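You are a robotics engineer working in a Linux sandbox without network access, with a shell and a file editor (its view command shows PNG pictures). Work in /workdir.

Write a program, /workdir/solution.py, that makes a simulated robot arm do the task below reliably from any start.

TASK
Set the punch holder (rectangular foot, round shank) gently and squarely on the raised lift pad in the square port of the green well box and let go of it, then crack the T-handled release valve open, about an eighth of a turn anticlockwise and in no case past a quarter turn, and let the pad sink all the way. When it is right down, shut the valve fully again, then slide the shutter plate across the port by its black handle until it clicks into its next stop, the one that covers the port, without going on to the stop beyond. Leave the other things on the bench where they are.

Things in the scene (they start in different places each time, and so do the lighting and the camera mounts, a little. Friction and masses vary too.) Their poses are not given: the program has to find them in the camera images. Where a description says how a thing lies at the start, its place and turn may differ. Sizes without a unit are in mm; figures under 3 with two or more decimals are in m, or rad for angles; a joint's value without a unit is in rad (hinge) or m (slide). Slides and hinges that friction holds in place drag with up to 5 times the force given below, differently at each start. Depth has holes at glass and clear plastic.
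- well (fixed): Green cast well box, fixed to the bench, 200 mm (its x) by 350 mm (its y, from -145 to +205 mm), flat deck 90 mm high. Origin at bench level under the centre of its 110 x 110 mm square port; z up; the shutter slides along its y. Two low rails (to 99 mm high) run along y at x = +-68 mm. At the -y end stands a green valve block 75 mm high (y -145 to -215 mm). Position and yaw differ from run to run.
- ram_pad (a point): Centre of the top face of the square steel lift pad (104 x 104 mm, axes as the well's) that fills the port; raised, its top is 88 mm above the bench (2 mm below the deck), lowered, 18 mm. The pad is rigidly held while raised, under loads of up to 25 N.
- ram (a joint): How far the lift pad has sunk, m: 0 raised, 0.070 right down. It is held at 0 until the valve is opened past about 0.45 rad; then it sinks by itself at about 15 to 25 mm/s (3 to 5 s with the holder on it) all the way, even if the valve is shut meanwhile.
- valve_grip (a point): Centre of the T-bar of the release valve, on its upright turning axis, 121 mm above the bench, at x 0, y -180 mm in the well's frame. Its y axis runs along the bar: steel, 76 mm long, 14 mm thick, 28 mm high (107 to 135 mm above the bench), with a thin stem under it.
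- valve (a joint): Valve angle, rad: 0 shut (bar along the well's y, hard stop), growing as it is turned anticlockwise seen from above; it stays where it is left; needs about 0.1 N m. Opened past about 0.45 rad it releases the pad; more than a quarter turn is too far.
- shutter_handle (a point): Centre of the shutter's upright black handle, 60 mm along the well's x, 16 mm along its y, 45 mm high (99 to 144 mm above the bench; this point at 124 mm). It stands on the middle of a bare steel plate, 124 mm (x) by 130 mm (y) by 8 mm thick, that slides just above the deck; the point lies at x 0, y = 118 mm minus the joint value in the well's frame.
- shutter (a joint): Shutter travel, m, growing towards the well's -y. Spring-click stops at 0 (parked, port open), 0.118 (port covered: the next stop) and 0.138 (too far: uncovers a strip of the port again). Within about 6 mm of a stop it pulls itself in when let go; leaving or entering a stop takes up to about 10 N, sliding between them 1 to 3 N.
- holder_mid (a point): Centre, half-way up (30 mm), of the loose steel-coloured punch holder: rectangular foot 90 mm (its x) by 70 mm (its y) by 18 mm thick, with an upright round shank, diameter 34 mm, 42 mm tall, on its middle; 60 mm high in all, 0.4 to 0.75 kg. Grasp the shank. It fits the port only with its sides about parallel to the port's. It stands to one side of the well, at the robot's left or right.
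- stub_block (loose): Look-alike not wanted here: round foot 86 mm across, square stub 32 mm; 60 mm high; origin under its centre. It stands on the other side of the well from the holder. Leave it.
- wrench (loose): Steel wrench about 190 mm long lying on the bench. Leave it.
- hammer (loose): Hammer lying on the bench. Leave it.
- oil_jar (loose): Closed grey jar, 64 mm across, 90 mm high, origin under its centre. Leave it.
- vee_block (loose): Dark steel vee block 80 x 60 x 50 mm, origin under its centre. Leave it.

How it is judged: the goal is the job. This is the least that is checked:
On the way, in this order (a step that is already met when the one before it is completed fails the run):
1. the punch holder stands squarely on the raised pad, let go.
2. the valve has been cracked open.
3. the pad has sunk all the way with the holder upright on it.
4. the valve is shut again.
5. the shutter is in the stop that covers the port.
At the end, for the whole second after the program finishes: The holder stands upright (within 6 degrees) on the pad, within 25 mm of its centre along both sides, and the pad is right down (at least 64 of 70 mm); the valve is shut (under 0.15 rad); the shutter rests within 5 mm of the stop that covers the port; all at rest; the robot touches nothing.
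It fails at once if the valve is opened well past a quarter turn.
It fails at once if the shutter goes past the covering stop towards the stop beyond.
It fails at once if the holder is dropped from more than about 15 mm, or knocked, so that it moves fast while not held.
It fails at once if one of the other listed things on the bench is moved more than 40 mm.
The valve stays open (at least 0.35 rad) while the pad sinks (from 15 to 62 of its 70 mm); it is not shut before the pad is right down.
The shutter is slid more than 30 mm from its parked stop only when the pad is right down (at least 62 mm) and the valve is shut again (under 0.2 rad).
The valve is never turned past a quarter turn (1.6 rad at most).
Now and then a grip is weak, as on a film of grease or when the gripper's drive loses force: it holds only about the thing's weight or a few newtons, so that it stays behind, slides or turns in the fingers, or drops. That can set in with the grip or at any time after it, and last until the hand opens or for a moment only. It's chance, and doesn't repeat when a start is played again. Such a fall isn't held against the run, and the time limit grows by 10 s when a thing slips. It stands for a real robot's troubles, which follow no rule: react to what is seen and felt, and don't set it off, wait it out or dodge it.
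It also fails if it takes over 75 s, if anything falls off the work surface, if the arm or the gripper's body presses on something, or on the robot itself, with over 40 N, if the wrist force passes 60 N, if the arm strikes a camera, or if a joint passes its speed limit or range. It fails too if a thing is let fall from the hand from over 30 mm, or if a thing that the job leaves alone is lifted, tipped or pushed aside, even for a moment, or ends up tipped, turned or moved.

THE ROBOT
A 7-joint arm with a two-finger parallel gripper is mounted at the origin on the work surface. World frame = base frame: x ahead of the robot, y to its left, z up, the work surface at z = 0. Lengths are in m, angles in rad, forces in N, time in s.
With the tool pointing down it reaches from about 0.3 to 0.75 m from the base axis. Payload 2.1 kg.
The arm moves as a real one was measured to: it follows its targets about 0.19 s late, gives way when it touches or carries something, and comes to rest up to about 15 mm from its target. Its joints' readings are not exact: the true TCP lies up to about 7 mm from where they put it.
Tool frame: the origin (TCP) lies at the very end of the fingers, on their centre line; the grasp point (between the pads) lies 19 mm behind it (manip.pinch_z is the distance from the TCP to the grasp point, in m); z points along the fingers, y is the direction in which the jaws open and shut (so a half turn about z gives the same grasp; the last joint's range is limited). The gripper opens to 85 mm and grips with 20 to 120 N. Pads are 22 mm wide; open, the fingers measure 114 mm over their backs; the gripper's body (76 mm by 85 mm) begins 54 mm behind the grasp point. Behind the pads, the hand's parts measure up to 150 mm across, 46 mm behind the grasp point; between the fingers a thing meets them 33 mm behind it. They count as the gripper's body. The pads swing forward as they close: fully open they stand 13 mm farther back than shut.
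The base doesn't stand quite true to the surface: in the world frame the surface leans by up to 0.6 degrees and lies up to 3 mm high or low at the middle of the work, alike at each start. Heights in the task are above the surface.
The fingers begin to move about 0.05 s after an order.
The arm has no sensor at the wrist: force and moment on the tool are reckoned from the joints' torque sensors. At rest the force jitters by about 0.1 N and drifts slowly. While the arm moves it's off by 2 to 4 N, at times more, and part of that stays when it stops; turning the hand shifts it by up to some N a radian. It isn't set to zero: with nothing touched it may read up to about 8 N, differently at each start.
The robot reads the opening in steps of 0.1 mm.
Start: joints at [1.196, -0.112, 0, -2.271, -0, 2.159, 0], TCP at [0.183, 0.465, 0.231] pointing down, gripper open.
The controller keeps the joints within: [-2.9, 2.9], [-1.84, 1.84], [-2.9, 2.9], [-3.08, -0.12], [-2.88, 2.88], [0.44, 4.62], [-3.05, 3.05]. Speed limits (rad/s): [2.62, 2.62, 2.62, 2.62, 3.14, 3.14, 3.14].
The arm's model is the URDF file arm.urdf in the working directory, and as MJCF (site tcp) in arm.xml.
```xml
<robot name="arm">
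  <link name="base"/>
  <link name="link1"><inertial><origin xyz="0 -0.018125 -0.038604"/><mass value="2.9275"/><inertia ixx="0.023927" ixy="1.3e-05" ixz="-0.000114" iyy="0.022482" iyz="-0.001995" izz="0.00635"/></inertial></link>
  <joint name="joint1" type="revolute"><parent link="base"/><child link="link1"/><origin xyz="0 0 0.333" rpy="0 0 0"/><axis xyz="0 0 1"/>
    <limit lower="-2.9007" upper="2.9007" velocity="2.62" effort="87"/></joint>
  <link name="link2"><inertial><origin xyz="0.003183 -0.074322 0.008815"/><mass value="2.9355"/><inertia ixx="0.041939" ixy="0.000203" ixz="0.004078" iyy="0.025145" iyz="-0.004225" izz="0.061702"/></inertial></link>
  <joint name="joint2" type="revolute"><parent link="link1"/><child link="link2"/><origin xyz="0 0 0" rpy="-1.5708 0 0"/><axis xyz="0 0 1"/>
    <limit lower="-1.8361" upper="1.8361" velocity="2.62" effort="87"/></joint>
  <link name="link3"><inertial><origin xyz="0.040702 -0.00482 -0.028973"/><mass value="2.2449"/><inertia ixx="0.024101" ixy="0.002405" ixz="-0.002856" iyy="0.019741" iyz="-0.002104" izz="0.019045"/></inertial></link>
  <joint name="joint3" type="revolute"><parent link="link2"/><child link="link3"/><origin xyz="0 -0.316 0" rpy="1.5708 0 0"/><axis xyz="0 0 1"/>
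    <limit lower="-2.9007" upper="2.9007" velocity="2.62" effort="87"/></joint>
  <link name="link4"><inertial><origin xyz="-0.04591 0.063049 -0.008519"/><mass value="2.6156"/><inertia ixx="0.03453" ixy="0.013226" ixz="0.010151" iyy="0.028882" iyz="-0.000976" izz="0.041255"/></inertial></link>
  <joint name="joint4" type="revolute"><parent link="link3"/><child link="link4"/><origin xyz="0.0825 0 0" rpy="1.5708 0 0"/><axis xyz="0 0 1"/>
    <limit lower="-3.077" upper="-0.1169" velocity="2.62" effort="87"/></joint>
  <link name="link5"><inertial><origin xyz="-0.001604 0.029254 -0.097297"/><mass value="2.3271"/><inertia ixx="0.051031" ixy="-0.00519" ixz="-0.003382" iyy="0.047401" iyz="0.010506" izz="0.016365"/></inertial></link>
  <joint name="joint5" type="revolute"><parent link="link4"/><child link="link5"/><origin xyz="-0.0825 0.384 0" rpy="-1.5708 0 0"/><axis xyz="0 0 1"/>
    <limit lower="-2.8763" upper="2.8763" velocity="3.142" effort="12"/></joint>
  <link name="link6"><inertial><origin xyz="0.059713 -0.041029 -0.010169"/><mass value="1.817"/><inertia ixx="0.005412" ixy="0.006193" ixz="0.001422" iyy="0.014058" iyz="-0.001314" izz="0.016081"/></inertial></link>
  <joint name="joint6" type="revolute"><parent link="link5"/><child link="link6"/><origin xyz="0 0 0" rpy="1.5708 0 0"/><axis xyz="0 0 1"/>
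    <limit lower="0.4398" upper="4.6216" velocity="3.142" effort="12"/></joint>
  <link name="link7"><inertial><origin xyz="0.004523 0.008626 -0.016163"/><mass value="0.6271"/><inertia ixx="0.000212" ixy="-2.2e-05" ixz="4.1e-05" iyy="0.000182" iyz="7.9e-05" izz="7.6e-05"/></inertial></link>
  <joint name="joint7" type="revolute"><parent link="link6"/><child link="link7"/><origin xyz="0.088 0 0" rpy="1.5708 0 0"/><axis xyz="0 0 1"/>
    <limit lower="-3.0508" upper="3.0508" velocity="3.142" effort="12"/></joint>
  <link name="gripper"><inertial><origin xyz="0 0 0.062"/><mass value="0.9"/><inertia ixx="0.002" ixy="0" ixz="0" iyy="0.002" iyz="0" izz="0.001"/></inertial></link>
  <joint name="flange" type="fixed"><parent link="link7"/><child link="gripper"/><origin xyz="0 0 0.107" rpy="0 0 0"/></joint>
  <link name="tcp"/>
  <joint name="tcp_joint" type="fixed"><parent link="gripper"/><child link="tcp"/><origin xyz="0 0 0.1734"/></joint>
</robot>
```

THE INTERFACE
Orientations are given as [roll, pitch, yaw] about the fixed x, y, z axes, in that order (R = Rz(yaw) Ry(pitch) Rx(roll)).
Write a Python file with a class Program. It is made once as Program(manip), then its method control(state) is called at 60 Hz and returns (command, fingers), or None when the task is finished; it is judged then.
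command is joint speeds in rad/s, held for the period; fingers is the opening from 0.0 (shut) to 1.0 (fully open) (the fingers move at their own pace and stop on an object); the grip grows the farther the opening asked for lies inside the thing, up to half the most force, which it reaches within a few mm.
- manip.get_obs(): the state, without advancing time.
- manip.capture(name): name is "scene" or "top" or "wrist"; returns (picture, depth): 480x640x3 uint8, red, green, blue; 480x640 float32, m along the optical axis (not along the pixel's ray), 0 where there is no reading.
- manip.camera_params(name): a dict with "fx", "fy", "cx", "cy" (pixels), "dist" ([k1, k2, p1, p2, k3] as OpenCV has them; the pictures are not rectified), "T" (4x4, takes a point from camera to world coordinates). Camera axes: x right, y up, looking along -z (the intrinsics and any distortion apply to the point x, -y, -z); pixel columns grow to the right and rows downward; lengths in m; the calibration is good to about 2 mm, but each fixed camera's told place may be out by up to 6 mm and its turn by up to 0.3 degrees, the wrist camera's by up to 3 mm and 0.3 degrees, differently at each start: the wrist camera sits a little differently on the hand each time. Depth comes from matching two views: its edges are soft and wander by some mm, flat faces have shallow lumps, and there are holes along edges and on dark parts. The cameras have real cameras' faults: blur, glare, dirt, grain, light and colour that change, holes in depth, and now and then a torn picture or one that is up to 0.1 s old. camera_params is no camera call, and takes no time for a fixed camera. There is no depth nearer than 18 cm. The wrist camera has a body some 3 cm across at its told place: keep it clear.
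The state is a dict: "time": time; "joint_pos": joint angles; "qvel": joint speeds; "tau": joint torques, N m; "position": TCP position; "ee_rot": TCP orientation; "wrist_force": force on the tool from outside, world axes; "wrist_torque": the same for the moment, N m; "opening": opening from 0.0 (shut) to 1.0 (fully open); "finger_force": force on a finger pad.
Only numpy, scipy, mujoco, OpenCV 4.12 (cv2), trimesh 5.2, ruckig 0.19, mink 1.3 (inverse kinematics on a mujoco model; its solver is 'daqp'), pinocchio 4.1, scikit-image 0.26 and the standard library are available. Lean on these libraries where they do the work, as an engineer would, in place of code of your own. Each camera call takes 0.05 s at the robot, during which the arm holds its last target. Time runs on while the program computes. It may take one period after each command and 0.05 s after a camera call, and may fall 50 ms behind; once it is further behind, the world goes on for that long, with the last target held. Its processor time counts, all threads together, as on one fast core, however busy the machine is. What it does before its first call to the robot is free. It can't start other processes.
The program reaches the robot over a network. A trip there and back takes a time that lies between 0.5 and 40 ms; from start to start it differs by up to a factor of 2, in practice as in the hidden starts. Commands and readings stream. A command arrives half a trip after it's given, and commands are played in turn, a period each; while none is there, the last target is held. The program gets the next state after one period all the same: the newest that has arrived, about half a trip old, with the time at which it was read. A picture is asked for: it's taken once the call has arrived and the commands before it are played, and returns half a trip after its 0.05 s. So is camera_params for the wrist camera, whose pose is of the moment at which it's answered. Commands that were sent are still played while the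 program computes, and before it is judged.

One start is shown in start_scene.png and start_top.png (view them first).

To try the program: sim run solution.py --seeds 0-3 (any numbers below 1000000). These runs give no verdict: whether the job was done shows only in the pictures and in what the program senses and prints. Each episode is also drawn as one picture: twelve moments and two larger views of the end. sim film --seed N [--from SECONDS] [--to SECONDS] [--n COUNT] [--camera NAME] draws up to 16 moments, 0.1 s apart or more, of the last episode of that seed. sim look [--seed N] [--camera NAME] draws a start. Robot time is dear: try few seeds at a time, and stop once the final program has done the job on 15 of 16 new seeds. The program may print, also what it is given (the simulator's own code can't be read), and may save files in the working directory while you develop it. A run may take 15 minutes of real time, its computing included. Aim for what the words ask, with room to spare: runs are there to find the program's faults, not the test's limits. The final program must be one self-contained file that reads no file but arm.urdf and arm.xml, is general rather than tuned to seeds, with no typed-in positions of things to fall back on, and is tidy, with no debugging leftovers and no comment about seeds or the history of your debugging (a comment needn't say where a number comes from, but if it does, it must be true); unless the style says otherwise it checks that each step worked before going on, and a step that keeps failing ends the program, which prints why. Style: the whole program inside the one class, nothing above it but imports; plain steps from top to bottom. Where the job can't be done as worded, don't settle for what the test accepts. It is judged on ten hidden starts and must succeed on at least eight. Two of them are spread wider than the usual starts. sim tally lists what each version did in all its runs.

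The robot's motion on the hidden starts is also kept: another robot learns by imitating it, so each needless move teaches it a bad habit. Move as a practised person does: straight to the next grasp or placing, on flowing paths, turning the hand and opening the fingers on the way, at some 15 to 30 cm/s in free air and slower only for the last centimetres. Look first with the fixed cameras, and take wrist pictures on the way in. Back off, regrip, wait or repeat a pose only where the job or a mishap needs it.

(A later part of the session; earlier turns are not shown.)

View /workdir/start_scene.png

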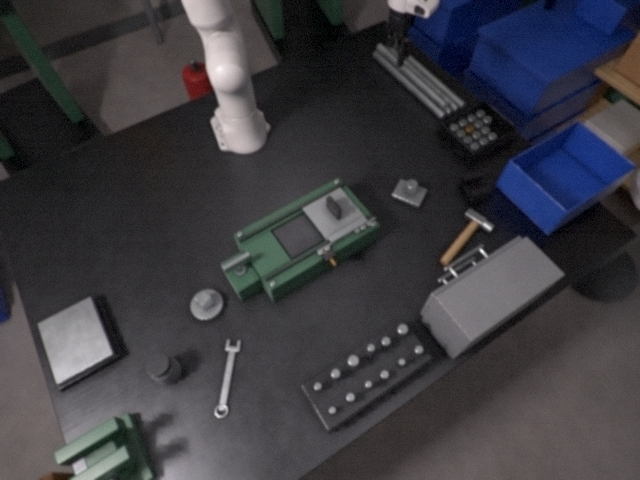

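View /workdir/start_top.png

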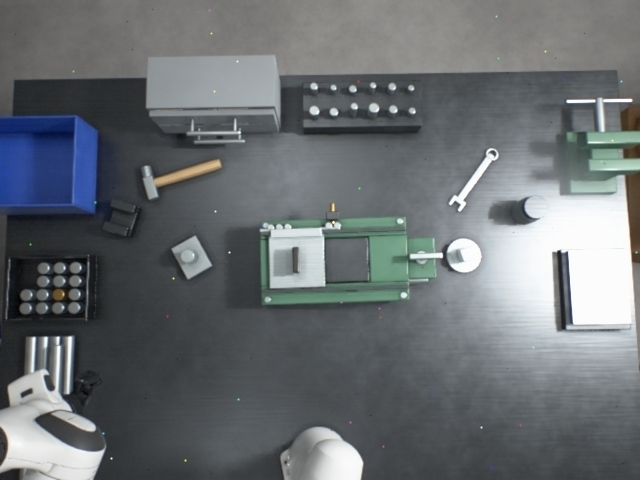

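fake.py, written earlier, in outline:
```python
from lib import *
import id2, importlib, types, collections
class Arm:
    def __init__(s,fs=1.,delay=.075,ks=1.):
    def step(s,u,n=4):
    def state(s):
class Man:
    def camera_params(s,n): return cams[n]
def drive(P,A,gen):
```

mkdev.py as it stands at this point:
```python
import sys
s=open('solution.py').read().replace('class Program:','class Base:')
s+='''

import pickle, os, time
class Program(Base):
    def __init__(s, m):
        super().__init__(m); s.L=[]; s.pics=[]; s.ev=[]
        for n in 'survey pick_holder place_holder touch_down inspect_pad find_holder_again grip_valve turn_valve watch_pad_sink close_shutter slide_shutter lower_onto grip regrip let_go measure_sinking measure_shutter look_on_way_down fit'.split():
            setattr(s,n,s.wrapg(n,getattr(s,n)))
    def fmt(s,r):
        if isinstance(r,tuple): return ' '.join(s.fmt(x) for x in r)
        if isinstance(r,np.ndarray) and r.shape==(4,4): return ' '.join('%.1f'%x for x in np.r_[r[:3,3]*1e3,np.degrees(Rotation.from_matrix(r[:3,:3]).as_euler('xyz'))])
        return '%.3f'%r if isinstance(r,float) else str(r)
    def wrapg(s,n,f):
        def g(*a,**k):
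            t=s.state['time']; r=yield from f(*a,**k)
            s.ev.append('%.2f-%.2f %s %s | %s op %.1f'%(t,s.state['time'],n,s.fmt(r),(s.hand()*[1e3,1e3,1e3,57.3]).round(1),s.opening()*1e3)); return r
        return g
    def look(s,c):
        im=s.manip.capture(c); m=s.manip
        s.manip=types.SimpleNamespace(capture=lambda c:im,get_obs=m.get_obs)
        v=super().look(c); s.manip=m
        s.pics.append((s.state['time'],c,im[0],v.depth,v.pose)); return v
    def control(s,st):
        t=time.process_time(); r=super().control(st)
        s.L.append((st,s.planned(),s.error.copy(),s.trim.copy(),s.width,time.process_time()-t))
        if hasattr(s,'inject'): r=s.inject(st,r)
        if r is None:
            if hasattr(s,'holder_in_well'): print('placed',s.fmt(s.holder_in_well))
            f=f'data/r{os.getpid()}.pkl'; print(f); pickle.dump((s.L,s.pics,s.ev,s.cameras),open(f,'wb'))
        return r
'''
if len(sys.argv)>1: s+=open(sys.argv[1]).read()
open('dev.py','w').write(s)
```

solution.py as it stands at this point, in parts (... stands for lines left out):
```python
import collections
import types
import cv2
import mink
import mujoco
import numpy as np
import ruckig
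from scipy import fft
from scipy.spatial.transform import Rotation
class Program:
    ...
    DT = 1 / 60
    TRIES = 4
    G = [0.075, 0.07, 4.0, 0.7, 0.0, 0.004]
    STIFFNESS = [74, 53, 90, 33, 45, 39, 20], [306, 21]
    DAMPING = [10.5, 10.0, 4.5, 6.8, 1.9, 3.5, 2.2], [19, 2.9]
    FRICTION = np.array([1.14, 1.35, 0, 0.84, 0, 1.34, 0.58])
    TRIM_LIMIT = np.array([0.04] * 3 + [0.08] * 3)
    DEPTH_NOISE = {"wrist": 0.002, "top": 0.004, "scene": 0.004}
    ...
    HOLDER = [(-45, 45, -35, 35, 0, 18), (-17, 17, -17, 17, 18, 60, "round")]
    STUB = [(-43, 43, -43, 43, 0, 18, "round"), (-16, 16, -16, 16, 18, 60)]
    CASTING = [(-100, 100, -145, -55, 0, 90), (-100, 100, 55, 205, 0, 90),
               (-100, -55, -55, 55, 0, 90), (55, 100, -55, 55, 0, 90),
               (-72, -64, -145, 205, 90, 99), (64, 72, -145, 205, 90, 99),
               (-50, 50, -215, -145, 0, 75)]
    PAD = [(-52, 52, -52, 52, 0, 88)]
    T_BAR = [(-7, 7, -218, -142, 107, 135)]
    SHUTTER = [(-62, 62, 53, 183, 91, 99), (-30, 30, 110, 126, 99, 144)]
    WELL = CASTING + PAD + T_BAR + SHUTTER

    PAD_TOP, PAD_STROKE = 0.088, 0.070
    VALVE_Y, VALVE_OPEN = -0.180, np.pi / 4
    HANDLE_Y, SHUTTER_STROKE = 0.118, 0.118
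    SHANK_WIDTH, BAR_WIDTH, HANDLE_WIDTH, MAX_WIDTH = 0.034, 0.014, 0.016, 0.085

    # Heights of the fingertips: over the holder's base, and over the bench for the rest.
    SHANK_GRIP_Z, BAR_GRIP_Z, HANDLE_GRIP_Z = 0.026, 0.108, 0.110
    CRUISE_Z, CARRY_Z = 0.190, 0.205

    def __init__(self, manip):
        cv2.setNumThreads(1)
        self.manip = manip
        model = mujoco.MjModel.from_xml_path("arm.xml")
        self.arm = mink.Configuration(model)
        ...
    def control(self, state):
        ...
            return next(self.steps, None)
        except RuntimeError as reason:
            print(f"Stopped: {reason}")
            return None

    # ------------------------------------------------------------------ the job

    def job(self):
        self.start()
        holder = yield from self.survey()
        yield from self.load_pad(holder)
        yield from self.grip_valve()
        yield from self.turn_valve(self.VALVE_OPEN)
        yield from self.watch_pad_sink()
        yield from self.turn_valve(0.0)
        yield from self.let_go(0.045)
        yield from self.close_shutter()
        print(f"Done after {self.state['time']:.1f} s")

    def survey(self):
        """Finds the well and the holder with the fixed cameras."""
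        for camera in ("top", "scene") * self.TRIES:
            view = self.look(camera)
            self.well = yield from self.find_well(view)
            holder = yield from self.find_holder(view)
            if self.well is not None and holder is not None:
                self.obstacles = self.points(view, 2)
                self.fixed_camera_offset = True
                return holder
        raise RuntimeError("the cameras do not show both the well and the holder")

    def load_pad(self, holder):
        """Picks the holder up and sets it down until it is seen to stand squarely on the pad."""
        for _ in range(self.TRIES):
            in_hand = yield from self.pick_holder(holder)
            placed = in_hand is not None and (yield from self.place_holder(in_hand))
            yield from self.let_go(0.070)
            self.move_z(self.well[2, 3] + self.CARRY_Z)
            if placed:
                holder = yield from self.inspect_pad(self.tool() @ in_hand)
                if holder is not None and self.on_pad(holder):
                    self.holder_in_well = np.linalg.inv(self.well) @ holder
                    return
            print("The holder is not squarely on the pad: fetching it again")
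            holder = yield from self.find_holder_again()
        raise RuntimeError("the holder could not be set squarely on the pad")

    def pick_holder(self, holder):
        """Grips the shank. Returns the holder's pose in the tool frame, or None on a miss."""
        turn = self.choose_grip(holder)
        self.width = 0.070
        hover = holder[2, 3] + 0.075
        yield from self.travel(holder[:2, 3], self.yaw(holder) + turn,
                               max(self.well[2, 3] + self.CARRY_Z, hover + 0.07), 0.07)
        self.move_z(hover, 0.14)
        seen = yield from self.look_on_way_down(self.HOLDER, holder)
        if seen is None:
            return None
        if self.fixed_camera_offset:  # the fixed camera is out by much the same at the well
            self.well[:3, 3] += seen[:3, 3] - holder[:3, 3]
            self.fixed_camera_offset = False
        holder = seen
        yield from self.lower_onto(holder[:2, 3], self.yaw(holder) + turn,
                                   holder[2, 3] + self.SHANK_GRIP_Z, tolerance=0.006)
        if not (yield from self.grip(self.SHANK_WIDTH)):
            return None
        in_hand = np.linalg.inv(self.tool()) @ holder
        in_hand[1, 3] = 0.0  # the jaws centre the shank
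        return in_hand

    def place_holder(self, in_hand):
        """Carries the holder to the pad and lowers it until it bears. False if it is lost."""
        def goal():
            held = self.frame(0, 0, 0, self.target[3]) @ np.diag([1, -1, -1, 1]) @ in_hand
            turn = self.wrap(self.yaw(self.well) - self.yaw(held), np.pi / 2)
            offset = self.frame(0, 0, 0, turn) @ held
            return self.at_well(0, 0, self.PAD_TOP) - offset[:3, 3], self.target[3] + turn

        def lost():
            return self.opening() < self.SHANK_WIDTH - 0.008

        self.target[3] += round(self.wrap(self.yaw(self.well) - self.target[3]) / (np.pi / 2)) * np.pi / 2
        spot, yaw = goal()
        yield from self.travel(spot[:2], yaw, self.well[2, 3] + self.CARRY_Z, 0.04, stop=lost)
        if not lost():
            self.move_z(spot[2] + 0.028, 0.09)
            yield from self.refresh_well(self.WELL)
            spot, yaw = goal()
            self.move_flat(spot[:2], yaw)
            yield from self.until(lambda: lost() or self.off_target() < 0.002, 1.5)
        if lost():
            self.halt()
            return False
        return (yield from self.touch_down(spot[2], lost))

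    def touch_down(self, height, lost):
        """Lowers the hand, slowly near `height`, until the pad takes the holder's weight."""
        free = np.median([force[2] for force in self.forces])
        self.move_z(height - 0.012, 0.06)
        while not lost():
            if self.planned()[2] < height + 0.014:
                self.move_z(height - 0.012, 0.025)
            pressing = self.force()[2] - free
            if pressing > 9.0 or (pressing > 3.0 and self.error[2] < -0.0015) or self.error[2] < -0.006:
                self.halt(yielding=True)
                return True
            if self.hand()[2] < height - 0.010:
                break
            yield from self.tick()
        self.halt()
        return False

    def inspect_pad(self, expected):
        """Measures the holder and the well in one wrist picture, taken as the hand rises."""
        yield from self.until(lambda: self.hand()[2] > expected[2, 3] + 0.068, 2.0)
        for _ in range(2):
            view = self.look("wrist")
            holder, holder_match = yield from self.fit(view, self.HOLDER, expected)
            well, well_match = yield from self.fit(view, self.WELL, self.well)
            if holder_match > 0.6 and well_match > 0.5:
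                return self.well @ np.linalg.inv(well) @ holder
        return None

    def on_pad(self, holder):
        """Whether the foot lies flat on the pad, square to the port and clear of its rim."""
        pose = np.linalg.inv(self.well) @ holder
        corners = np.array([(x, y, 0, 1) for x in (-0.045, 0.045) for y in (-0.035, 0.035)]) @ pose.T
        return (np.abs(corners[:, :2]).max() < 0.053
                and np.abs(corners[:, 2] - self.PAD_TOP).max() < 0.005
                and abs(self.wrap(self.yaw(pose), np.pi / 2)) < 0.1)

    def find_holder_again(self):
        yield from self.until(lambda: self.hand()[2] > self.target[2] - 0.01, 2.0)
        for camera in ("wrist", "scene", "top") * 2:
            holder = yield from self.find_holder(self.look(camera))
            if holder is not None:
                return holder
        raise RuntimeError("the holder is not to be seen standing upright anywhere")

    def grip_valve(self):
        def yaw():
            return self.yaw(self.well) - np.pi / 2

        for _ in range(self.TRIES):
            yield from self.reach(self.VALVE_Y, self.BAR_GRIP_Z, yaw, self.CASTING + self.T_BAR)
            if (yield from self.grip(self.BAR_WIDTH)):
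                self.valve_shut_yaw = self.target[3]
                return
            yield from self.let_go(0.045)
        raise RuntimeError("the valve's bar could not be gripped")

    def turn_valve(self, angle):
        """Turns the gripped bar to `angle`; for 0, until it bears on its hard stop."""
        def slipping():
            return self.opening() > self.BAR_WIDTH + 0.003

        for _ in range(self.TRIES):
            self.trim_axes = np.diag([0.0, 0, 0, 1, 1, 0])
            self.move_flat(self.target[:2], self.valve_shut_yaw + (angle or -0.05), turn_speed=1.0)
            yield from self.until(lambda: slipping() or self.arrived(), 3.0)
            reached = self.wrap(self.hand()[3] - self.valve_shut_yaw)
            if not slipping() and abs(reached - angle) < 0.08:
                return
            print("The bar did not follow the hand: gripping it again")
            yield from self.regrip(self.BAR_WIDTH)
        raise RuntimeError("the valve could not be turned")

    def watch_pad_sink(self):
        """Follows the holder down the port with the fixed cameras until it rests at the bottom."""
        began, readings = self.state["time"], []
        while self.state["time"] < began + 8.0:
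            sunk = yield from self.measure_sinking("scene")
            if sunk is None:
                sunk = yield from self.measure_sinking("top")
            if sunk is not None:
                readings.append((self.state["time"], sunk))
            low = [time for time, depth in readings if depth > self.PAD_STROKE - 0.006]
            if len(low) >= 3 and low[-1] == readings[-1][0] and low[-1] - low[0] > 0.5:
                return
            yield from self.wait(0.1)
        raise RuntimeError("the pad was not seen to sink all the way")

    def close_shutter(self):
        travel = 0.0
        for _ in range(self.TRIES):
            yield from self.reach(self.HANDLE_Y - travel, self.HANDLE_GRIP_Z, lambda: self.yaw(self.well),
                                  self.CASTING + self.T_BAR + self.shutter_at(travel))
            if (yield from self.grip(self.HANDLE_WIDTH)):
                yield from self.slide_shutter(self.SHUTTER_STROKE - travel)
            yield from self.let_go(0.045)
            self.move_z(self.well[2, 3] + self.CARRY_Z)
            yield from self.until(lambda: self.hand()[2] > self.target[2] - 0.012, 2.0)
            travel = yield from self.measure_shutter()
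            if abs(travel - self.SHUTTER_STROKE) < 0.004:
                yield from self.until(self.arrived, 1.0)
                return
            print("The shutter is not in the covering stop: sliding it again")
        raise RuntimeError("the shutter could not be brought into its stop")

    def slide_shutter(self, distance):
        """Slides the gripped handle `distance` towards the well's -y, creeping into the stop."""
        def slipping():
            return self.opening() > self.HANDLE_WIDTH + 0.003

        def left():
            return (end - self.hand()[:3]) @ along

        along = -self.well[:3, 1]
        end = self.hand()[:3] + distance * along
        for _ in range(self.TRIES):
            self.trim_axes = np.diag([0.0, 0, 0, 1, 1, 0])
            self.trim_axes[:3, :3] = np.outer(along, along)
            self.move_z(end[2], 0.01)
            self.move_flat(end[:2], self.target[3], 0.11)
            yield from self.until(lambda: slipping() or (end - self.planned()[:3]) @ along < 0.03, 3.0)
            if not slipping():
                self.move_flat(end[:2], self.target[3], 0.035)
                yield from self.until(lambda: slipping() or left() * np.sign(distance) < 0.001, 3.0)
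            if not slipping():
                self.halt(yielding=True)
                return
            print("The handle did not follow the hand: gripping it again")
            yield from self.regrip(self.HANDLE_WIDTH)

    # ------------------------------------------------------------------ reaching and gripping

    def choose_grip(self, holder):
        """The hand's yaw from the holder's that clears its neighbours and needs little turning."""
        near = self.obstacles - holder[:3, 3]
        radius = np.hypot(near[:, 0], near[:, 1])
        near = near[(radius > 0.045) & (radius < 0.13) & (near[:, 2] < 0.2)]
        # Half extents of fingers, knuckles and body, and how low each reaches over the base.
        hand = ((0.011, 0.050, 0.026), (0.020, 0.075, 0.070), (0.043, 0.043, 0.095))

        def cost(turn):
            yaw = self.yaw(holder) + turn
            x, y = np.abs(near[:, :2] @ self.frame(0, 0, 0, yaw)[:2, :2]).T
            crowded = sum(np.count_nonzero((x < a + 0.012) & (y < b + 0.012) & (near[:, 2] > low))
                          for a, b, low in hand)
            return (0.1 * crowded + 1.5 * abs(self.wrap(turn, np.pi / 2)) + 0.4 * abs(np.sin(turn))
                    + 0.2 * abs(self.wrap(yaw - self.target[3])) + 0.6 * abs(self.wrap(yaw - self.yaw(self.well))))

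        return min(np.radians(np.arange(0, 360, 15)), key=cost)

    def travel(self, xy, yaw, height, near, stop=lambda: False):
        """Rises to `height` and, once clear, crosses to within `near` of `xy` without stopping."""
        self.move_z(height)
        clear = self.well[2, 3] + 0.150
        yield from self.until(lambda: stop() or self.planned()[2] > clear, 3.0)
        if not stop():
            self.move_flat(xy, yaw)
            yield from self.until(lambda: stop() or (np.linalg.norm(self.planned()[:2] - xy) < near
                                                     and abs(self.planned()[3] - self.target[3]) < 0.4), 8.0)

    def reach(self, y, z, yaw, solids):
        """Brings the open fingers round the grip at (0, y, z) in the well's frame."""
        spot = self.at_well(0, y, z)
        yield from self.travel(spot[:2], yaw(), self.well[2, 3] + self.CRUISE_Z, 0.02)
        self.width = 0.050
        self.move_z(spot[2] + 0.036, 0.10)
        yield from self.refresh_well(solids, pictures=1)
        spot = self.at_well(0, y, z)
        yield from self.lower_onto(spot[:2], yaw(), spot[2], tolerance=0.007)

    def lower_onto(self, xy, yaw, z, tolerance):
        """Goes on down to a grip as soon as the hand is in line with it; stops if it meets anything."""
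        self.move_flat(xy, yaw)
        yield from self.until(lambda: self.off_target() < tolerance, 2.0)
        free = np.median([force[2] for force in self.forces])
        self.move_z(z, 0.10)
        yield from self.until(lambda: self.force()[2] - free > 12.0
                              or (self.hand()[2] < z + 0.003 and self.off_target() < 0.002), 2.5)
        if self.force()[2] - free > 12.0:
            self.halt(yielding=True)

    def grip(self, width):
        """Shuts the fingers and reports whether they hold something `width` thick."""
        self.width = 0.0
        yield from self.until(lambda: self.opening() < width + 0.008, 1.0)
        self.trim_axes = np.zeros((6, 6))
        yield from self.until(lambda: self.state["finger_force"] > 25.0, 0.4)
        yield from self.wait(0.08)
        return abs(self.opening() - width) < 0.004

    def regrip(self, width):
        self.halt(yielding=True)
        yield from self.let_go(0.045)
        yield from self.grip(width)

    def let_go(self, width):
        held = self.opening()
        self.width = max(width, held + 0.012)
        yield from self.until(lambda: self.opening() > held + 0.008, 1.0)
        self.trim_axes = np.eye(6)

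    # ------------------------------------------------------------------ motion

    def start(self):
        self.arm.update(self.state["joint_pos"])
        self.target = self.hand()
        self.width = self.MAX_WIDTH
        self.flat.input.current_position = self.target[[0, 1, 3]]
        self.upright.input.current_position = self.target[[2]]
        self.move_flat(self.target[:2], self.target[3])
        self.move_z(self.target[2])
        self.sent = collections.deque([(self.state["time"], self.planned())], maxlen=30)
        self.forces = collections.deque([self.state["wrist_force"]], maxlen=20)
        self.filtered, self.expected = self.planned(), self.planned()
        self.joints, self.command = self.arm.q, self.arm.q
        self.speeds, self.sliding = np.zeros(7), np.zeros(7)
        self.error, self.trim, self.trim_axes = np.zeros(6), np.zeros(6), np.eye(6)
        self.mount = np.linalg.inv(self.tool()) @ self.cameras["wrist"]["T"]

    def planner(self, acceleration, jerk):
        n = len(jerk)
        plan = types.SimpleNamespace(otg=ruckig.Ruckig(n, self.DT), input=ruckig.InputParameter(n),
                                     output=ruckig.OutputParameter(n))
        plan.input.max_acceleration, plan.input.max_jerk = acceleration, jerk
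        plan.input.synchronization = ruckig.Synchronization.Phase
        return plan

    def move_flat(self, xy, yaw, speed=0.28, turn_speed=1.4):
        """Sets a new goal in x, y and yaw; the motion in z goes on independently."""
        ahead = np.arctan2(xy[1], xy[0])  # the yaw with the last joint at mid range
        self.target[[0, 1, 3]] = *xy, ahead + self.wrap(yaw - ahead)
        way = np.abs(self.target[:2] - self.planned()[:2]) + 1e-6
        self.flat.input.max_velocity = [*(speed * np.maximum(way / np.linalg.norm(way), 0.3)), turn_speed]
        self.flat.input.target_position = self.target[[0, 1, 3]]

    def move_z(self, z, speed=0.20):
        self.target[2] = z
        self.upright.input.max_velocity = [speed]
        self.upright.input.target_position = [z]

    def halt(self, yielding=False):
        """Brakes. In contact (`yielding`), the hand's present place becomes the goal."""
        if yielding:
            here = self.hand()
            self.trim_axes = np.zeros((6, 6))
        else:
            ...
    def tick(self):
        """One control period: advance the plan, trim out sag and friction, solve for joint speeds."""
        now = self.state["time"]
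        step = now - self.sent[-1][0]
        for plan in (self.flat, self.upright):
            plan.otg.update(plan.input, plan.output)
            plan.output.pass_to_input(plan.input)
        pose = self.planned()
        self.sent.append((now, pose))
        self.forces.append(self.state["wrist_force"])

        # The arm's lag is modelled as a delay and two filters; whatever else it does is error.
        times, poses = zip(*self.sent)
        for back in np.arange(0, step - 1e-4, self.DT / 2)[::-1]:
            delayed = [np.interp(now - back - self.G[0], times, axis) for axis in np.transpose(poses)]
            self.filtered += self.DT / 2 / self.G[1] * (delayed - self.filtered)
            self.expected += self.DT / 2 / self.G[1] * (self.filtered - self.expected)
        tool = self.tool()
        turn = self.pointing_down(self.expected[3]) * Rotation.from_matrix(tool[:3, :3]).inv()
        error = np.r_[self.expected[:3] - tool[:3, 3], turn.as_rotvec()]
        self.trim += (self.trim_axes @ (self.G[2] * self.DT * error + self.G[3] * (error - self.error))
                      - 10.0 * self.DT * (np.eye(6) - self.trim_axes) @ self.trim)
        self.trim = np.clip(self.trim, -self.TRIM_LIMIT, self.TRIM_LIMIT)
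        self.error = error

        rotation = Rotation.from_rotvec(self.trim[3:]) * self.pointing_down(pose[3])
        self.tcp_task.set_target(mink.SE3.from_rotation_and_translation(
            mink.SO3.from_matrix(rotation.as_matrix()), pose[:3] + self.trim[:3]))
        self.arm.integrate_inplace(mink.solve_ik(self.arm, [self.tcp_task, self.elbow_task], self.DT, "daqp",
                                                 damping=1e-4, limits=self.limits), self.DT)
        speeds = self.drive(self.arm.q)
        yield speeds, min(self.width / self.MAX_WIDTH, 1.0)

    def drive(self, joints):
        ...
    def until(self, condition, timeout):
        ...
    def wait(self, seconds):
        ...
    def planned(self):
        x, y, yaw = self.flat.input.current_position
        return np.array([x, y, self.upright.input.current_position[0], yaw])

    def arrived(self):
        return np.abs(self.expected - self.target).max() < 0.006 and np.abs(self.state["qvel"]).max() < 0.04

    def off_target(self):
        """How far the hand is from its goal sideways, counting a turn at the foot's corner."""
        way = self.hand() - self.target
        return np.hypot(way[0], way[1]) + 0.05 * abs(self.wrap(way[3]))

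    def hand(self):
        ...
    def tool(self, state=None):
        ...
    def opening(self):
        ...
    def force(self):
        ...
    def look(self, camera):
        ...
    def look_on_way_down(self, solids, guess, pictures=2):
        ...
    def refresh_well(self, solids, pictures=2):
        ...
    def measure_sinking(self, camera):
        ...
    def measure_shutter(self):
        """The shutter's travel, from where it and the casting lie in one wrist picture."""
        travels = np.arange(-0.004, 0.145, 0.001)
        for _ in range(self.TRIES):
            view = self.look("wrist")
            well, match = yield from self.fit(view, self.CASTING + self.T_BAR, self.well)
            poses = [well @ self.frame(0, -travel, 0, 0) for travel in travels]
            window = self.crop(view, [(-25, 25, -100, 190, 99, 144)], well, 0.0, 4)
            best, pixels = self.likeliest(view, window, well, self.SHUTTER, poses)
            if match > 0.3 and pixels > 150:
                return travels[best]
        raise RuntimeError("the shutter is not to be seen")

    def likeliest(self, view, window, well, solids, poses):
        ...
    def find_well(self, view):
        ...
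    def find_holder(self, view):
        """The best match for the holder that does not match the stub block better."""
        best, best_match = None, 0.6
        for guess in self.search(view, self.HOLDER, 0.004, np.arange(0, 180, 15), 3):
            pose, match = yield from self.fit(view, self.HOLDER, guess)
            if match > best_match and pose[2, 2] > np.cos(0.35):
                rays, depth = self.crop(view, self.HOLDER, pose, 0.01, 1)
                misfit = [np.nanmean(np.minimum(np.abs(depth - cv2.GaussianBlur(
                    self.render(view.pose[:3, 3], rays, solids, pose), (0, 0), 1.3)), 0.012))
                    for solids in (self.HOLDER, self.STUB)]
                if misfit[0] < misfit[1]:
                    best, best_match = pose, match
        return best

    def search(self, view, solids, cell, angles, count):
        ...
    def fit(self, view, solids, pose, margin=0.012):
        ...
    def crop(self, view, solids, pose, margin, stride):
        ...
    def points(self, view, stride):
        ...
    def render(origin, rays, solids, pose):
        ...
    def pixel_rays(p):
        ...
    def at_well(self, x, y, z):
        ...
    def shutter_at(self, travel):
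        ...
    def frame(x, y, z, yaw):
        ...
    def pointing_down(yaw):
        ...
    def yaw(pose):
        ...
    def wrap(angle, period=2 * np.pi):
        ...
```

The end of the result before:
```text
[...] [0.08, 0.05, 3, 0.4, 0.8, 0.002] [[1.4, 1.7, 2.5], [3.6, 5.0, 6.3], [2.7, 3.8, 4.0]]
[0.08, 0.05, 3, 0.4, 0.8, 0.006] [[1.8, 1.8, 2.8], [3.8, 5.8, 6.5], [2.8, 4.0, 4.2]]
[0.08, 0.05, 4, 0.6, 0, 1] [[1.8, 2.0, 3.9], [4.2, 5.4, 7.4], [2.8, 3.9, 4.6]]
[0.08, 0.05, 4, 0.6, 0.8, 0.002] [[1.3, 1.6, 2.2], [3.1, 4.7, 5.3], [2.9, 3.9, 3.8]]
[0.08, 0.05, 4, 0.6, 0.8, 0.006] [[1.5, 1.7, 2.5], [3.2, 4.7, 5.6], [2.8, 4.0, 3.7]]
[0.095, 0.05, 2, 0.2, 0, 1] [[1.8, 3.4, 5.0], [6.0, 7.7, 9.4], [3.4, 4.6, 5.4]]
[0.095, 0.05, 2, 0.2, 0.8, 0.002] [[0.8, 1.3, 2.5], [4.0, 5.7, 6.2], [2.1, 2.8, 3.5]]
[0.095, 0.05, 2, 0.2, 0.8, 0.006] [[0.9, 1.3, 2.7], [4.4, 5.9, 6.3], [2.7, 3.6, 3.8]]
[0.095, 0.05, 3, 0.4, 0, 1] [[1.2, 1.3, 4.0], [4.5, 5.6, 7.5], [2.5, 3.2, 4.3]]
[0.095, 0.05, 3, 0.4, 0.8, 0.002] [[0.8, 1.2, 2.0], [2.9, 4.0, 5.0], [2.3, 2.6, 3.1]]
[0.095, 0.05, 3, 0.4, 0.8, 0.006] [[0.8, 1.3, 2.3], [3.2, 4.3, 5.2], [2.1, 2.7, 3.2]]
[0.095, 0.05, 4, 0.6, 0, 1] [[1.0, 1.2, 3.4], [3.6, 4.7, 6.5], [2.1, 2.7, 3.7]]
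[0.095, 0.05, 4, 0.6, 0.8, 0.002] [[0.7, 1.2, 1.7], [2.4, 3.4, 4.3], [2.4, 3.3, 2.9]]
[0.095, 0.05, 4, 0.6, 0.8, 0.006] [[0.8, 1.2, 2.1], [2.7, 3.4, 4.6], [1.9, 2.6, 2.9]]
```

```bash
cd /workdir; sed -i 's/G = \[0.075.*/G = [0.095, 0.05, 3.5, 0.5, 0.75, 0.004]/' solution.py; cat > tsh.py <<'E'
from fake import *
import solution
from multiprocessing import Pool
def trial(cfg,A_,fr,dl):
    P=solution.Program(Man()); A=Arm(1,dl); X=[]; v1,v2,sw,cut=cfg
    def seq():
        P.start(); P.move_flat(np.array([.52,.14]),0); P.move_z(.11); yield from P.wait(2.6)
        P.trim_axes=np.zeros((6,6)); yield from P.wait(.3)
        p0=P.hand()[:3]; al=np.array([0,-1.,0]); end=p0+.118*al; t0=A.t
        def ext(p,v):
            x=(p-p0)@al*1e3; X.append((x,v@al))
            return -al*(A_*np.interp(x,[-2,2,5,11,17,19,100,101.5,111,116.5,119.5,123,128,134],[-1,1,1,0,-.6,0,0,1,0,-.5,1,1,0,-1])+fr*np.tanh(v@al/.01))
        A.ext=ext; left=lambda:(end-P.hand()[:3])@al
        P.trim_axes=np.diag([0,1.,0,1,1,0]); P.move_flat(end[:2],0,v1)
        yield from P.until(lambda:(end-P.planned()[:3])@al<sw,3); P.move_flat(end[:2],0,v2)
        yield from P.until(lambda:left()<cut,4); P.trim_axes=np.zeros((6,6))
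        yield from P.until(lambda:left()<.001,.35); 
        if left()>.003:
            P.trim_axes=np.diag([0,1.,0,1,1,0]); yield from P.until(lambda:left()<.002,2); P.trim_axes=np.zeros((6,6))
        X.append((A.t-t0,0)); T.append(A.t-t0); yield from P.wait(.5)
    T=[]; drive(P,A,seq()); X=np.array(X)
    return '%.1f/%.1f/%.1fs'%(X[:,0].max(),X[-1,0],T[0])
def ev(c): return c,[trial(c,a,f,d) for a,f,d in [(7,2,.075),(4,1,.075),(10,1,.1),(10,3,.075),(8,12,.1)]]
for r in Pool(4).map(ev,[(v1,v2,sw,cut) for v1,v2,sw in [(.1,.04,.04),(.08,.08,.03),(.06,.06,.03),(.1,.025,.04)] for cut in (.002,.008,.012,.015)]): print(*r)
E
OMP_NUM_THREADS=1 python tsh.py
```

```text
(0.1, 0.04, 0.04, 0.002) ['122.0/117.5/2.2s', '120.6/117.7/2.1s', '124.7/117.5/2.2s', '123.1/117.6/2.2s', '122.5/120.1/2.2s']
(0.1, 0.04, 0.04, 0.008) ['120.9/117.5/2.2s', '119.6/117.7/2.1s', '124.2/117.5/2.2s', '122.1/117.5/2.2s', '121.8/119.1/2.2s']
(0.1, 0.04, 0.04, 0.012) ['118.8/117.5/2.2s', '118.1/117.7/2.2s', '122.0/117.5/2.2s', '119.4/117.5/2.2s', '118.2/117.9/2.2s']
(0.1, 0.04, 0.04, 0.015) ['117.3/117.3/2.3s', '117.8/117.8/2.3s', '118.7/117.5/2.2s', '117.6/117.5/2.4s', '117.9/117.8/3.2s']
(0.08, 0.08, 0.03, 0.002) ['120.6/117.5/1.9s', '119.5/117.7/1.9s', '123.4/117.5/1.9s', '122.1/117.6/1.9s', '121.3/119.0/1.9s']
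(0.08, 0.08, 0.03, 0.008) ['119.4/117.5/1.9s', '118.1/117.8/1.9s', '122.9/117.5/1.9s', '121.5/117.5/1.9s', '119.9/118.2/1.9s']
(0.08, 0.08, 0.03, 0.012) ['117.3/117.3/2.1s', '117.7/117.7/1.9s', '119.8/117.5/1.9s', '117.9/117.5/2.0s', '117.3/117.3/2.7s']
(0.08, 0.08, 0.03, 0.015) ['118.4/117.7/2.3s', '117.8/117.8/2.0s', '121.7/117.5/2.3s', '120.7/117.5/2.4s', '117.9/117.8/2.8s']
(0.06, 0.06, 0.03, 0.002) ['121.4/117.5/2.3s', '119.9/117.7/2.3s', '124.8/117.5/2.4s', '122.8/117.6/2.4s', '122.4/120.1/2.3s']
(0.06, 0.06, 0.03, 0.008) ['120.4/117.5/2.3s', '118.7/117.8/2.3s', '124.1/117.5/2.4s', '121.8/117.5/2.4s', '121.8/119.1/2.3s']
(0.06, 0.06, 0.03, 0.012) ['117.9/117.5/2.3s', '117.7/117.7/2.4s', '121.6/117.5/2.4s', '119.1/117.5/2.4s', '118.1/117.8/2.3s']
(0.06, 0.06, 0.03, 0.015) ['119.0/117.5/2.7s', '117.8/117.8/2.4s', '118.9/117.5/2.4s', '118.2/117.5/2.9s', '118.2/117.9/3.3s']
(0.1, 0.025, 0.04, 0.002) ['121.9/117.5/2.6s', '120.1/117.7/2.5s', '125.4/117.5/2.6s', '123.2/117.6/2.6s', '122.1/119.7/2.6s']
(0.1, 0.025, 0.04, 0.008) ['120.9/117.5/2.6s', '118.9/117.8/2.5s', '124.5/117.5/2.6s', '122.1/117.5/2.6s', '121.5/118.9/2.6s']
(0.1, 0.025, 0.04, 0.012) ['118.3/117.5/2.6s', '117.9/117.8/2.6s', '123.0/117.5/2.6s', '119.2/117.5/2.6s', '117.5/117.5/2.8s']
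(0.1, 0.025, 0.04, 0.015) ['117.3/117.3/3.0s', '117.7/117.7/2.7s', '119.1/117.5/2.6s', '117.4/117.4/2.9s', '118.5/118.0/3.5s']
```

```bash
cd /workdir; cat > e4.py <<'E'
exec(open('ed.py').read())
a=s.index('    def job(self)'); b=s.index('    def planner(')
s=s[:a]+'''    def job(self):
        self.start()
        holder = yield from self.survey()
        yield from self.load_pad(holder)
        yield from self.grip_valve()
        yield from self.turn_valve(self.VALVE_OPEN)
        yield from self.watch_pad_sink()
        yield from self.turn_valve(0.0)
        yield from self.let_go(self.BAR_WIDTH)
        yield from self.close_shutter()
        print(f"Done after {self.state['time']:.1f} s")

    def survey(self):
        """Finds the well, the holder and whatever else is on the bench with the fixed cameras."""
        for camera in ("top", "scene") * self.TRIES:
            view = self.look(camera)
            self.well = yield from self.find_well(view)
            holder = yield from self.find_holder(view)
            if self.well is not None and holder is not None:
                points = self.points(view, 2)
                apart = np.linalg.norm(points[:, :2] - holder[:2, 3], axis=1) > 0.05
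                self.obstacles = points[apart & (points[:, 2] > 0.015) & (points[:, 2] < 0.17)]
                self.survey_aligned = False
                return holder
        raise RuntimeError("the cameras do not show both the well and the holder")

    def load_pad(self, holder):
        """Picks the holder up and sets it down, until it is seen to stand squarely on the pad."""
        for _ in range(self.TRIES):
            in_hand = yield from self.pick_holder(holder)
            placed = in_hand is not None and (yield from self.place_holder(in_hand))
            yield from self.let_go(self.SHANK_WIDTH)
            if placed:
                holder = self.tool() @ in_hand
                yield from self.set_off(*self.valve_aim(), self.CRUISE_Z, clear=0.155)
                yield from self.until(lambda: self.hand()[2] > holder[2, 3] + 0.068, 2.0)
                if (yield from self.seated(holder)):
                    return
            print("The holder is not squarely on the pad: looking for it")
            holder = yield from self.find_holder_again(holder)
            if (yield from self.seated(holder)):
                return
        raise RuntimeError("the holder could not be set squarely on the pad")

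    def pick_holder(self, holder):
        """Grips the shank. Returns the holder's pose in the tool frame, or None on a miss."""
        def aim(pose):
            return (pose @ [0, 0, 0.04, 1])[:2], self.yaw(pose) + turn

        turn = self.choose_grip(holder)
        self.width = self.SHANK_WIDTH + self.SPARE_WIDTH
        if np.linalg.norm(self.hand()[:2] - holder[:2, 3]) > 0.04:
            yield from self.set_off(*aim(holder), max(self.CARRY_Z, self.planned()[2]), clear=0.16)
        else:
            self.move_flat(*aim(holder))
        yield from self.until(lambda: self.closing_in(0.13), 8.0)
        self.move_z(holder[2, 3] + 0.08, 0.14)

        yield from self.until(lambda: self.closing_in(0.04), 2.0)
        rough = yield from self.measure(self.HOLDER, holder, sinks=0.02)
        if rough is not None:
            self.move_flat(*aim(rough))
        yield from self.until(self.steady, 2.0)
        seen = yield from self.measure(self.HOLDER, holder if rough is None else rough)
        if seen is None:
            return None
        if not self.survey_aligned:  # the fixed camera is out by much the same all over the bench
            self.well[:3, 3] += seen[:3, 3] - holder[:3, 3]
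            self.obstacles += seen[:3, 3] - holder[:3, 3]
            self.survey_aligned = True

        if not (yield from self.grip(*aim(seen), seen[2, 3] + self.SHANK_GRIP_Z, self.SHANK_WIDTH)):
            return None
        in_hand = np.linalg.inv(self.tool()) @ seen
        in_hand[1, 3] = 0.0  # the jaws centre the shank
        return in_hand

    def place_holder(self, in_hand):
        """Carries the holder to the pad and lowers it until it bears. False if it is lost."""
        def aim():
            held = np.diag([1, -1, -1, 1]) @ in_hand
            yaw = self.yaw(self.well) - self.wrap(self.yaw(held), np.pi / 2)
            return self.at_well(0, 0, self.PAD_TOP) - (self.frame(0, 0, 0, yaw) @ held)[:3, 3], yaw

        def lost():
            return self.opening() < self.SHANK_WIDTH - 0.008

        self.trim_axes = np.eye(6)
        spot, yaw = aim()
        yield from self.set_off(spot[:2], yaw, self.CARRY_Z, self.lift_needed(spot[:2]), stop=lost)
        yield from self.until(lambda: lost() or self.closing_in(0.04), 8.0)
        if not lost():
            self.move_z(spot[2] + 0.04, 0.08)
            yield from self.until(lambda: lost() or self.steady(), 2.0)
        if not lost():
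            yield from self.refresh_well(self.WELL)
            spot, yaw = aim()
            self.move_flat(spot[:2], yaw)
            yield from self.until(lambda: lost() or self.off_target() < 0.004, 1.5)

        free = self.force(20)[2]
        while not lost():
            above = self.hand()[2] - spot[2]
            self.move_z(spot[2] - 0.03, 0.06 if self.planned()[2] > spot[2] + 0.012 else 0.025)
            stalled = self.error[2] < -0.002 and abs(self.drift()[2]) < 0.0006
            if stalled and self.force(6)[2] - free > (3.0 if above < 0.006 else 6.0):
                self.give_way()
                return True
            if self.expected[2] < spot[2] - 0.029:
                raise RuntimeError("the holder did not meet the pad")
            yield from self.tick()
        return False

    def seated(self, guess):
        """Whether a wrist picture shows the foot flat on the pad, square and clear of the port's rim."""
        view = self.look("wrist")
        holder, holder_match = yield from self.fit(view, self.HOLDER, guess)
        well, well_match = yield from self.fit(view, self.WELL, self.well)
        self.holder_in_well = np.linalg.inv(well) @ holder
        corners = [(x, y, 0, 1) for x in (-0.045, 0.045) for y in (-0.035, 0.035)] @ self.holder_in_well.T
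        return (holder_match > 0.7 and well_match > 0.5
                and np.abs(corners[:, :2]).max() < 0.053
                and np.abs(corners[:, 2] - self.PAD_TOP).max() < 0.004
                and abs(self.wrap(self.yaw(self.holder_in_well), np.pi / 2)) < 0.1)

    def find_holder_again(self, last_seen):
        self.brake()
        self.move_z(max(self.planned()[2], last_seen[2, 3] + 0.125))
        yield from self.until(self.arrived, 2.0)
        for camera in ("wrist", "scene", "top") * 2:
            holder = yield from self.find_holder(self.look(camera))
            if holder is not None:
                return holder
        raise RuntimeError("the holder is not to be seen standing upright anywhere")

    def grip_valve(self):
        for _ in range(self.TRIES):
            yield from self.come_over(*self.valve_aim())
            yield from self.refresh_well(self.WELL)
            z = self.at_well(0, self.VALVE_Y, self.BAR_GRIP_Z)[2]
            if (yield from self.grip(*self.valve_aim(), z, self.BAR_WIDTH)):
                self.valve_shut_yaw = self.target[3]
                return
            yield from self.let_go(self.BAR_WIDTH)
        raise RuntimeError("the valve's bar could not be gripped")

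    def valve_aim(self):
        return self.at_well(0, self.VALVE_Y, 0.121)[:2], self.yaw(self.well) - np.pi / 2

    def turn_valve(self, angle):
        """Turns the gripped bar to `angle`; for 0, until it bears on its hard stop.

        Flat pads shut on the bar keep it in line with the hand, so the hand's yaw is the valve's.
        """
        def slipping():
            return self.opening() > self.BAR_WIDTH + 0.0015

        for _ in range(self.TRIES):
            self.move_flat(self.target[:2], self.valve_shut_yaw + (angle or -0.04), turn_speed=1.0)
            yield from self.until(lambda: slipping() or self.arrived(), 3.0)
            if not slipping() and abs(self.wrap(self.hand()[3] - self.valve_shut_yaw) - angle) < 0.06:
                return
            print("The bar did not follow the hand: gripping it again")
            yield from self.regrip(self.BAR_WIDTH)
        raise RuntimeError("the valve could not be turned")

    def watch_pad_sink(self):
        """Follows the holder down the port with the fixed cameras until it rests at the bottom."""
        began, down_since = self.state["time"], None
        while self.state["time"] < began + 10.0:
            sunk = yield from self.measure_sinking("scene")
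            if sunk is None:
                sunk = yield from self.measure_sinking("top")
            if sunk is not None and sunk < self.PAD_STROKE - 0.005:
                down_since = None
            elif sunk is not None:
                down_since = down_since or self.state["time"]
                if self.state["time"] > down_since + 0.45:
                    return
            yield from self.wait(0.05)
        raise RuntimeError("the pad was not seen to sink all the way")

    def close_shutter(self):
        def aim():
            return self.at_well(0, self.HANDLE_Y - travel, 0.124)[:2], self.yaw(self.well)

        travel = 0.0
        for _ in range(self.TRIES):
            yield from self.come_over(*aim())
            travel = yield from self.measure_shutter()
            z = self.at_well(0, self.HANDLE_Y - travel, self.HANDLE_GRIP_Z)[2]
            if (yield from self.grip(*aim(), z, self.HANDLE_WIDTH)):
                yield from self.slide_shutter(self.SHUTTER_STROKE - travel)
            yield from self.let_go(self.HANDLE_WIDTH)
            self.move_z(self.well[2, 3] + self.CRUISE_Z)
            yield from self.until(self.arrived, 2.0)
            travel = yield from self.measure_shutter()
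            if abs(travel - self.SHUTTER_STROKE) < 0.0035:
                return
            print("The shutter is not in the covering stop: sliding it again")
        raise RuntimeError("the shutter could not be brought into its stop")

    def slide_shutter(self, distance):
        """Slides the gripped handle `distance` towards the well's -y."""
        def slipping():
            return self.opening() > self.HANDLE_WIDTH + 0.003

        def within(gap):
            return lambda: slipping() or (end - self.hand()[:3]) @ along < gap

        along = -np.sign(distance) * self.well[:3, 1]
        end = self.hand()[:3] + abs(distance) * along
        pushing, easing = np.zeros((6, 6)), np.zeros((6, 6))
        pushing[:3, :3] = np.outer(along, along)
        for _ in range(self.TRIES):
            self.move_z(end[2], 0.01)
            self.move_flat(end[:2], self.target[3], 0.085)
            # The push is eased before the stop, lest the arm's spring throw the shutter through it.
            for axes, gap, timeout in ((pushing, 0.011, 4.0), (easing, 0.002, 0.4), (pushing, 0.003, 2.0)):
                self.trim_axes = axes
                yield from self.until(within(gap), timeout)
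            self.trim_axes = easing
            if not slipping():
                return
            print("The handle did not follow the hand: gripping it again")
            yield from self.regrip(self.HANDLE_WIDTH)

    # ------------------------------------------------------------------ reaching and gripping

    def choose_grip(self, holder):
        """The hand's yaw from the holder's that clears its neighbours and needs little turning."""
        near = self.obstacles - holder[:3, 3]
        near = near[np.hypot(near[:, 0], near[:, 1]) < 0.13]
        # Half extents of fingers, knuckles and body, and how low each reaches over the holder's base.
        hand = ((0.011, 0.050, 0.026), (0.020, 0.075, 0.070), (0.043, 0.043, 0.095))

        def cost(turn):
            yaw = self.yaw(holder) + turn
            x, y = np.abs(near[:, :2] @ self.frame(0, 0, 0, yaw)[:2, :2]).T
            crowded = sum(np.count_nonzero((x < a + 0.012) & (y < b + 0.012) & (near[:, 2] > low))
                          for a, b, low in hand)
            skew = 1.5 * abs(self.wrap(turn, np.pi / 2)) + 0.4 * abs(np.sin(turn))
            turning = 0.2 * abs(self.wrap(yaw - self.target[3])) + 0.6 * abs(self.wrap(yaw - self.yaw(self.well)))
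            return 0.1 * crowded + skew + turning

        return min(np.radians(np.arange(0, 360, 15)), key=cost)

    def lift_needed(self, xy):
        """The height from which the rising holder can start towards `xy` and clear all on its way."""
        way = xy - self.target[:2]
        points = self.obstacles - np.r_[self.target[:2], self.well[2, 3]]
        ahead, aside = (points[:, :2] @ self.frame(0, 0, 0, np.arctan2(way[1], way[0]))[:2, :2]).T
        needed = points[:, 2] + 0.05 - 0.7 * np.maximum(ahead - 0.06, 0)
        lowest = self.hand()[2] - self.well[2, 3] + 0.035
        return min(needed[(ahead > 0) & (np.abs(aside) < 0.08)].max(initial=lowest), 0.17)

    def set_off(self, xy, yaw, height, clear, stop=lambda: False):
        """Rises towards `height` over the bench and, on passing `clear`, starts across to `xy`."""
        self.move_z(self.well[2, 3] + height)
        yield from self.until(lambda: stop() or self.planned()[2] > self.well[2, 3] + clear, 3.0)
        if not stop():
            self.move_flat(xy, yaw)

    def come_over(self, xy, yaw):
        """Arcs over to a grip on the well and starts down; returns when a wrist picture is due."""
        yield from self.set_off(xy, yaw, self.CRUISE_Z, clear=0.145)
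        yield from self.until(lambda: self.closing_in(0.05), 8.0)
        self.width = self.HANDLE_WIDTH + self.SPARE_WIDTH
        yield from self.until(lambda: self.closing_in(0.01), 2.0)
        self.move_z(self.well[2, 3] + 0.145, 0.08)
        yield from self.until(self.steady, 2.0)

    def grip(self, xy, yaw, z, width):
        """Goes on down round a thing `width` thick and grips it. False if it is missed."""
        def blocked():
            return self.force(4)[2] - free > 12.0

        self.move_flat(xy, yaw)
        yield from self.until(lambda: self.off_target() < 0.007, 2.0)
        free = self.force(20)[2]
        self.move_z(z, 0.10)
        yield from self.until(lambda: blocked() or (self.hand()[2] < z + 0.003 and self.off_target() < 0.002), 2.5)
        if blocked():
            self.give_way()
            return False
        return (yield from self.shut_fingers(width))

    def shut_fingers(self, width):
        """Closes the fingers, slowly for the last millimetres, and gives way to what they hold."""
        self.width = width + 0.012
        yield from self.until(lambda: self.opening() < width + 0.022, 1.0)
        while self.width > 0.0 and self.width > width - 0.010:
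            self.width -= 0.07 * self.DT
            yield from self.tick()
        self.width = 0.0
        self.trim_axes = np.zeros((6, 6))
        yield from self.until(lambda: self.state["finger_force"] > 30.0, 0.2)
        return abs(self.opening() - width) < 0.004

    def regrip(self, width):
        self.give_way()
        yield from self.let_go(width)
        yield from self.until(lambda: self.opening() > self.width - 0.002, 0.5)
        yield from self.shut_fingers(width)

    def let_go(self, width):
        self.width = width + self.SPARE_WIDTH
        yield from self.until(lambda: self.opening() > width + 0.006, 1.0)
        self.trim_axes = np.eye(6)

    # ------------------------------------------------------------------ motion

    def start(self):
        self.arm.update(self.state["joint_pos"])
        self.joints, self.command = self.arm.q, self.arm.q
        self.speeds, self.sliding = np.zeros(7), np.zeros(7)
        self.target, self.filtered, self.expected = self.hand(), self.hand(), self.hand()
        self.width = self.MAX_WIDTH
        self.flat.input.current_position = self.target[[0, 1, 3]]
        self.upright.input.current_position = self.target[[2]]
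        self.move_flat(self.target[:2], self.target[3])
        self.move_z(self.target[2])
        self.sent = collections.deque([(self.state["time"], self.planned())], maxlen=15)
        self.history = collections.deque([self.state] * 20, maxlen=20)
        self.error, self.trim, self.trim_axes = np.zeros(6), np.zeros(6), np.eye(6)
        self.mount = np.linalg.inv(self.tool()) @ self.cameras["wrist"]["T"]

'''+s[b:]
body('halt','''
    def brake(self):
        here = self.planned()
        self.move_flat(here[:2] + 0.28 * np.array(self.flat.input.current_velocity[:2]), here[3])

    def give_way(self):
        """Stops pushing: the place where the hand is held becomes its goal."""
        here = self.hand()
        self.move_flat(here[:2], here[3])
        self.move_z(here[2])
        self.trim_axes = np.zeros((6, 6))
''')
rep('self.forces.append(self.state["wrist_force"])','self.history.append(self.state)')
body('force','''
    def force(self, periods):
        return np.mean([state["wrist_force"] for state in list(self.history)[-periods:]], axis=0)

    def drift(self):
        """How far the hand has moved in the last tenth of a second."""
        return self.state["position"] - self.history[-6]["position"]
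''')
rep('''    def off_target(self):''','''    def closing_in(self, distance):
        """Whether the plan is within `distance` of its goal sideways, with the turn nearly done."""
        way = self.planned() - self.target
        return np.hypot(way[0], way[1]) < distance and abs(way[3]) < 0.1 + 8 * distance

    def steady(self):
        """Whether the hand moves only up or down, so that even a stale picture places things rightly."""
        return self.off_target() < 0.006 and np.linalg.norm(self.drift()[:2]) < 0.002

    def off_target(self):''')
body('look_on_way_down','''
    def measure(self, solids, guess, sinks=0.003):
        """Refines a pose from a wrist picture; None if the thing is not there.

        A stale picture makes things seem lower to a descending camera, so the height may
        come out no more than `sinks` below the guess.
        """
        for _ in range(3):
            pose, match = yield from self.fit(self.look("wrist"), solids, guess)
            if match > 0.6 and np.linalg.norm(pose[:2, 3] - guess[:2, 3]) < 0.04:
                pose[2, 3] = max(pose[2, 3], guess[2, 3] - sinks)
                return pose
        return None
''')
body('refresh_well','''
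    def refresh_well(self, solids):
        seen = yield from self.measure(solids, self.well)
        if seen is not None:
            self.well = seen
''')
rep('''            if match > 0.3 and pixels > 150:
''','''            if match > 0.3 and pixels > 150:
                well[2, 3] = max(well[2, 3], self.well[2, 3] - 0.003)
                self.well = well
''')
rep('''        best, best_match = None, 0.6
''','''        best, best_lead = None, 0.0
''')
rep('match > best_match and','match > 0.7 and')
rep('''                if misfit[0] < misfit[1]:
                    best, best_match = pose, match
''','''                if misfit[1] - misfit[0] > best_lead:
                    best, best_lead = pose, misfit[1] - misfit[0]
''')
rep('''MAX_WIDTH = 0.034, 0.014, 0.016, 0.085
''','''MAX_WIDTH = 0.034, 0.014, 0.016, 0.085
    SPARE_WIDTH = 0.030  # how much wider than a thing the fingers stand on the way to or from it
''')
rep('CRUISE_Z, CARRY_Z = 0.190, 0.205','CRUISE_Z, CARRY_Z = 0.195, 0.205')
save()
E
python e4.py; sed -i "s/for n in 'survey.*\.split/for n in 'survey pick_holder place_holder seated find_holder_again grip_valve turn_valve watch_pad_sink close_shutter slide_shutter grip regrip let_go measure_sinking measure_shutter measure fit'.split/; s/s.width,time.process_time()-t))/s.width,time.process_time()-t,s.command.copy()))/" mkdev.py; python mkdev.py; sim run dev.py --seeds 2-3
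```

```text
seed 2: stopped at 23.02 s: the program stopped with an error, or used up its computing time (23.02 s, 0.05 s of it while the program computed)
  peaks (forces smoothed over 0.04 s; joint_speed as a share of its limit): {'wrist_N': 11.84, 'joint_speed': 0.35}
  printed:
    Traceback (most recent call last):
      File "/workdir/dev.py", line 792, in control
        f=f'data/r{os.getpid()}.pkl'; print(f); pickle.dump((s.L,s.pics,s.ev,s.cameras),open(f,'wb'))
                                                ~~~~~~~~~~~^^^^^^^^^^^^^^^^^^^^^^^^^^^^^^^^^^^^^^^^^^
    OSError: [Errno 27] File too large
    Stopped: the shutter is not to be seen
    placed 0.2 -0.1 87.3 -0.1 -0.3 -179.9
    data/r8041.pkl
seed 3: stopped at 21.99 s: the program stopped with an error, or used up its computing time (21.99 s, 0.05 s of it while the program computed)
  peaks (forces smoothed over 0.04 s; joint_speed as a share of its limit): {'wrist_N': 11.81, 'joint_speed': 0.35}
  printed:
    Traceback (most recent call last):
      File "/workdir/dev.py", line 792, in control
        f=f'data/r{os.getpid()}.pkl'; print(f); pickle.dump((s.L,s.pics,s.ev,s.cameras),open(f,'wb'))
                                                ~~~~~~~~~~~^^^^^^^^^^^^^^^^^^^^^^^^^^^^^^^^^^^^^^^^^^
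    OSError: [Errno 27] File too large
    Stopped: the shutter is not to be seen
    placed 4.0 -1.4 87.4 0.1 0.1 -0.0
    data/r8040.pkl
seed 2 drawn, picture: /workdir/pics/film_10_2.png
seed 3 drawn, picture: /workdir/pics/film_10_3.png
2 run
```

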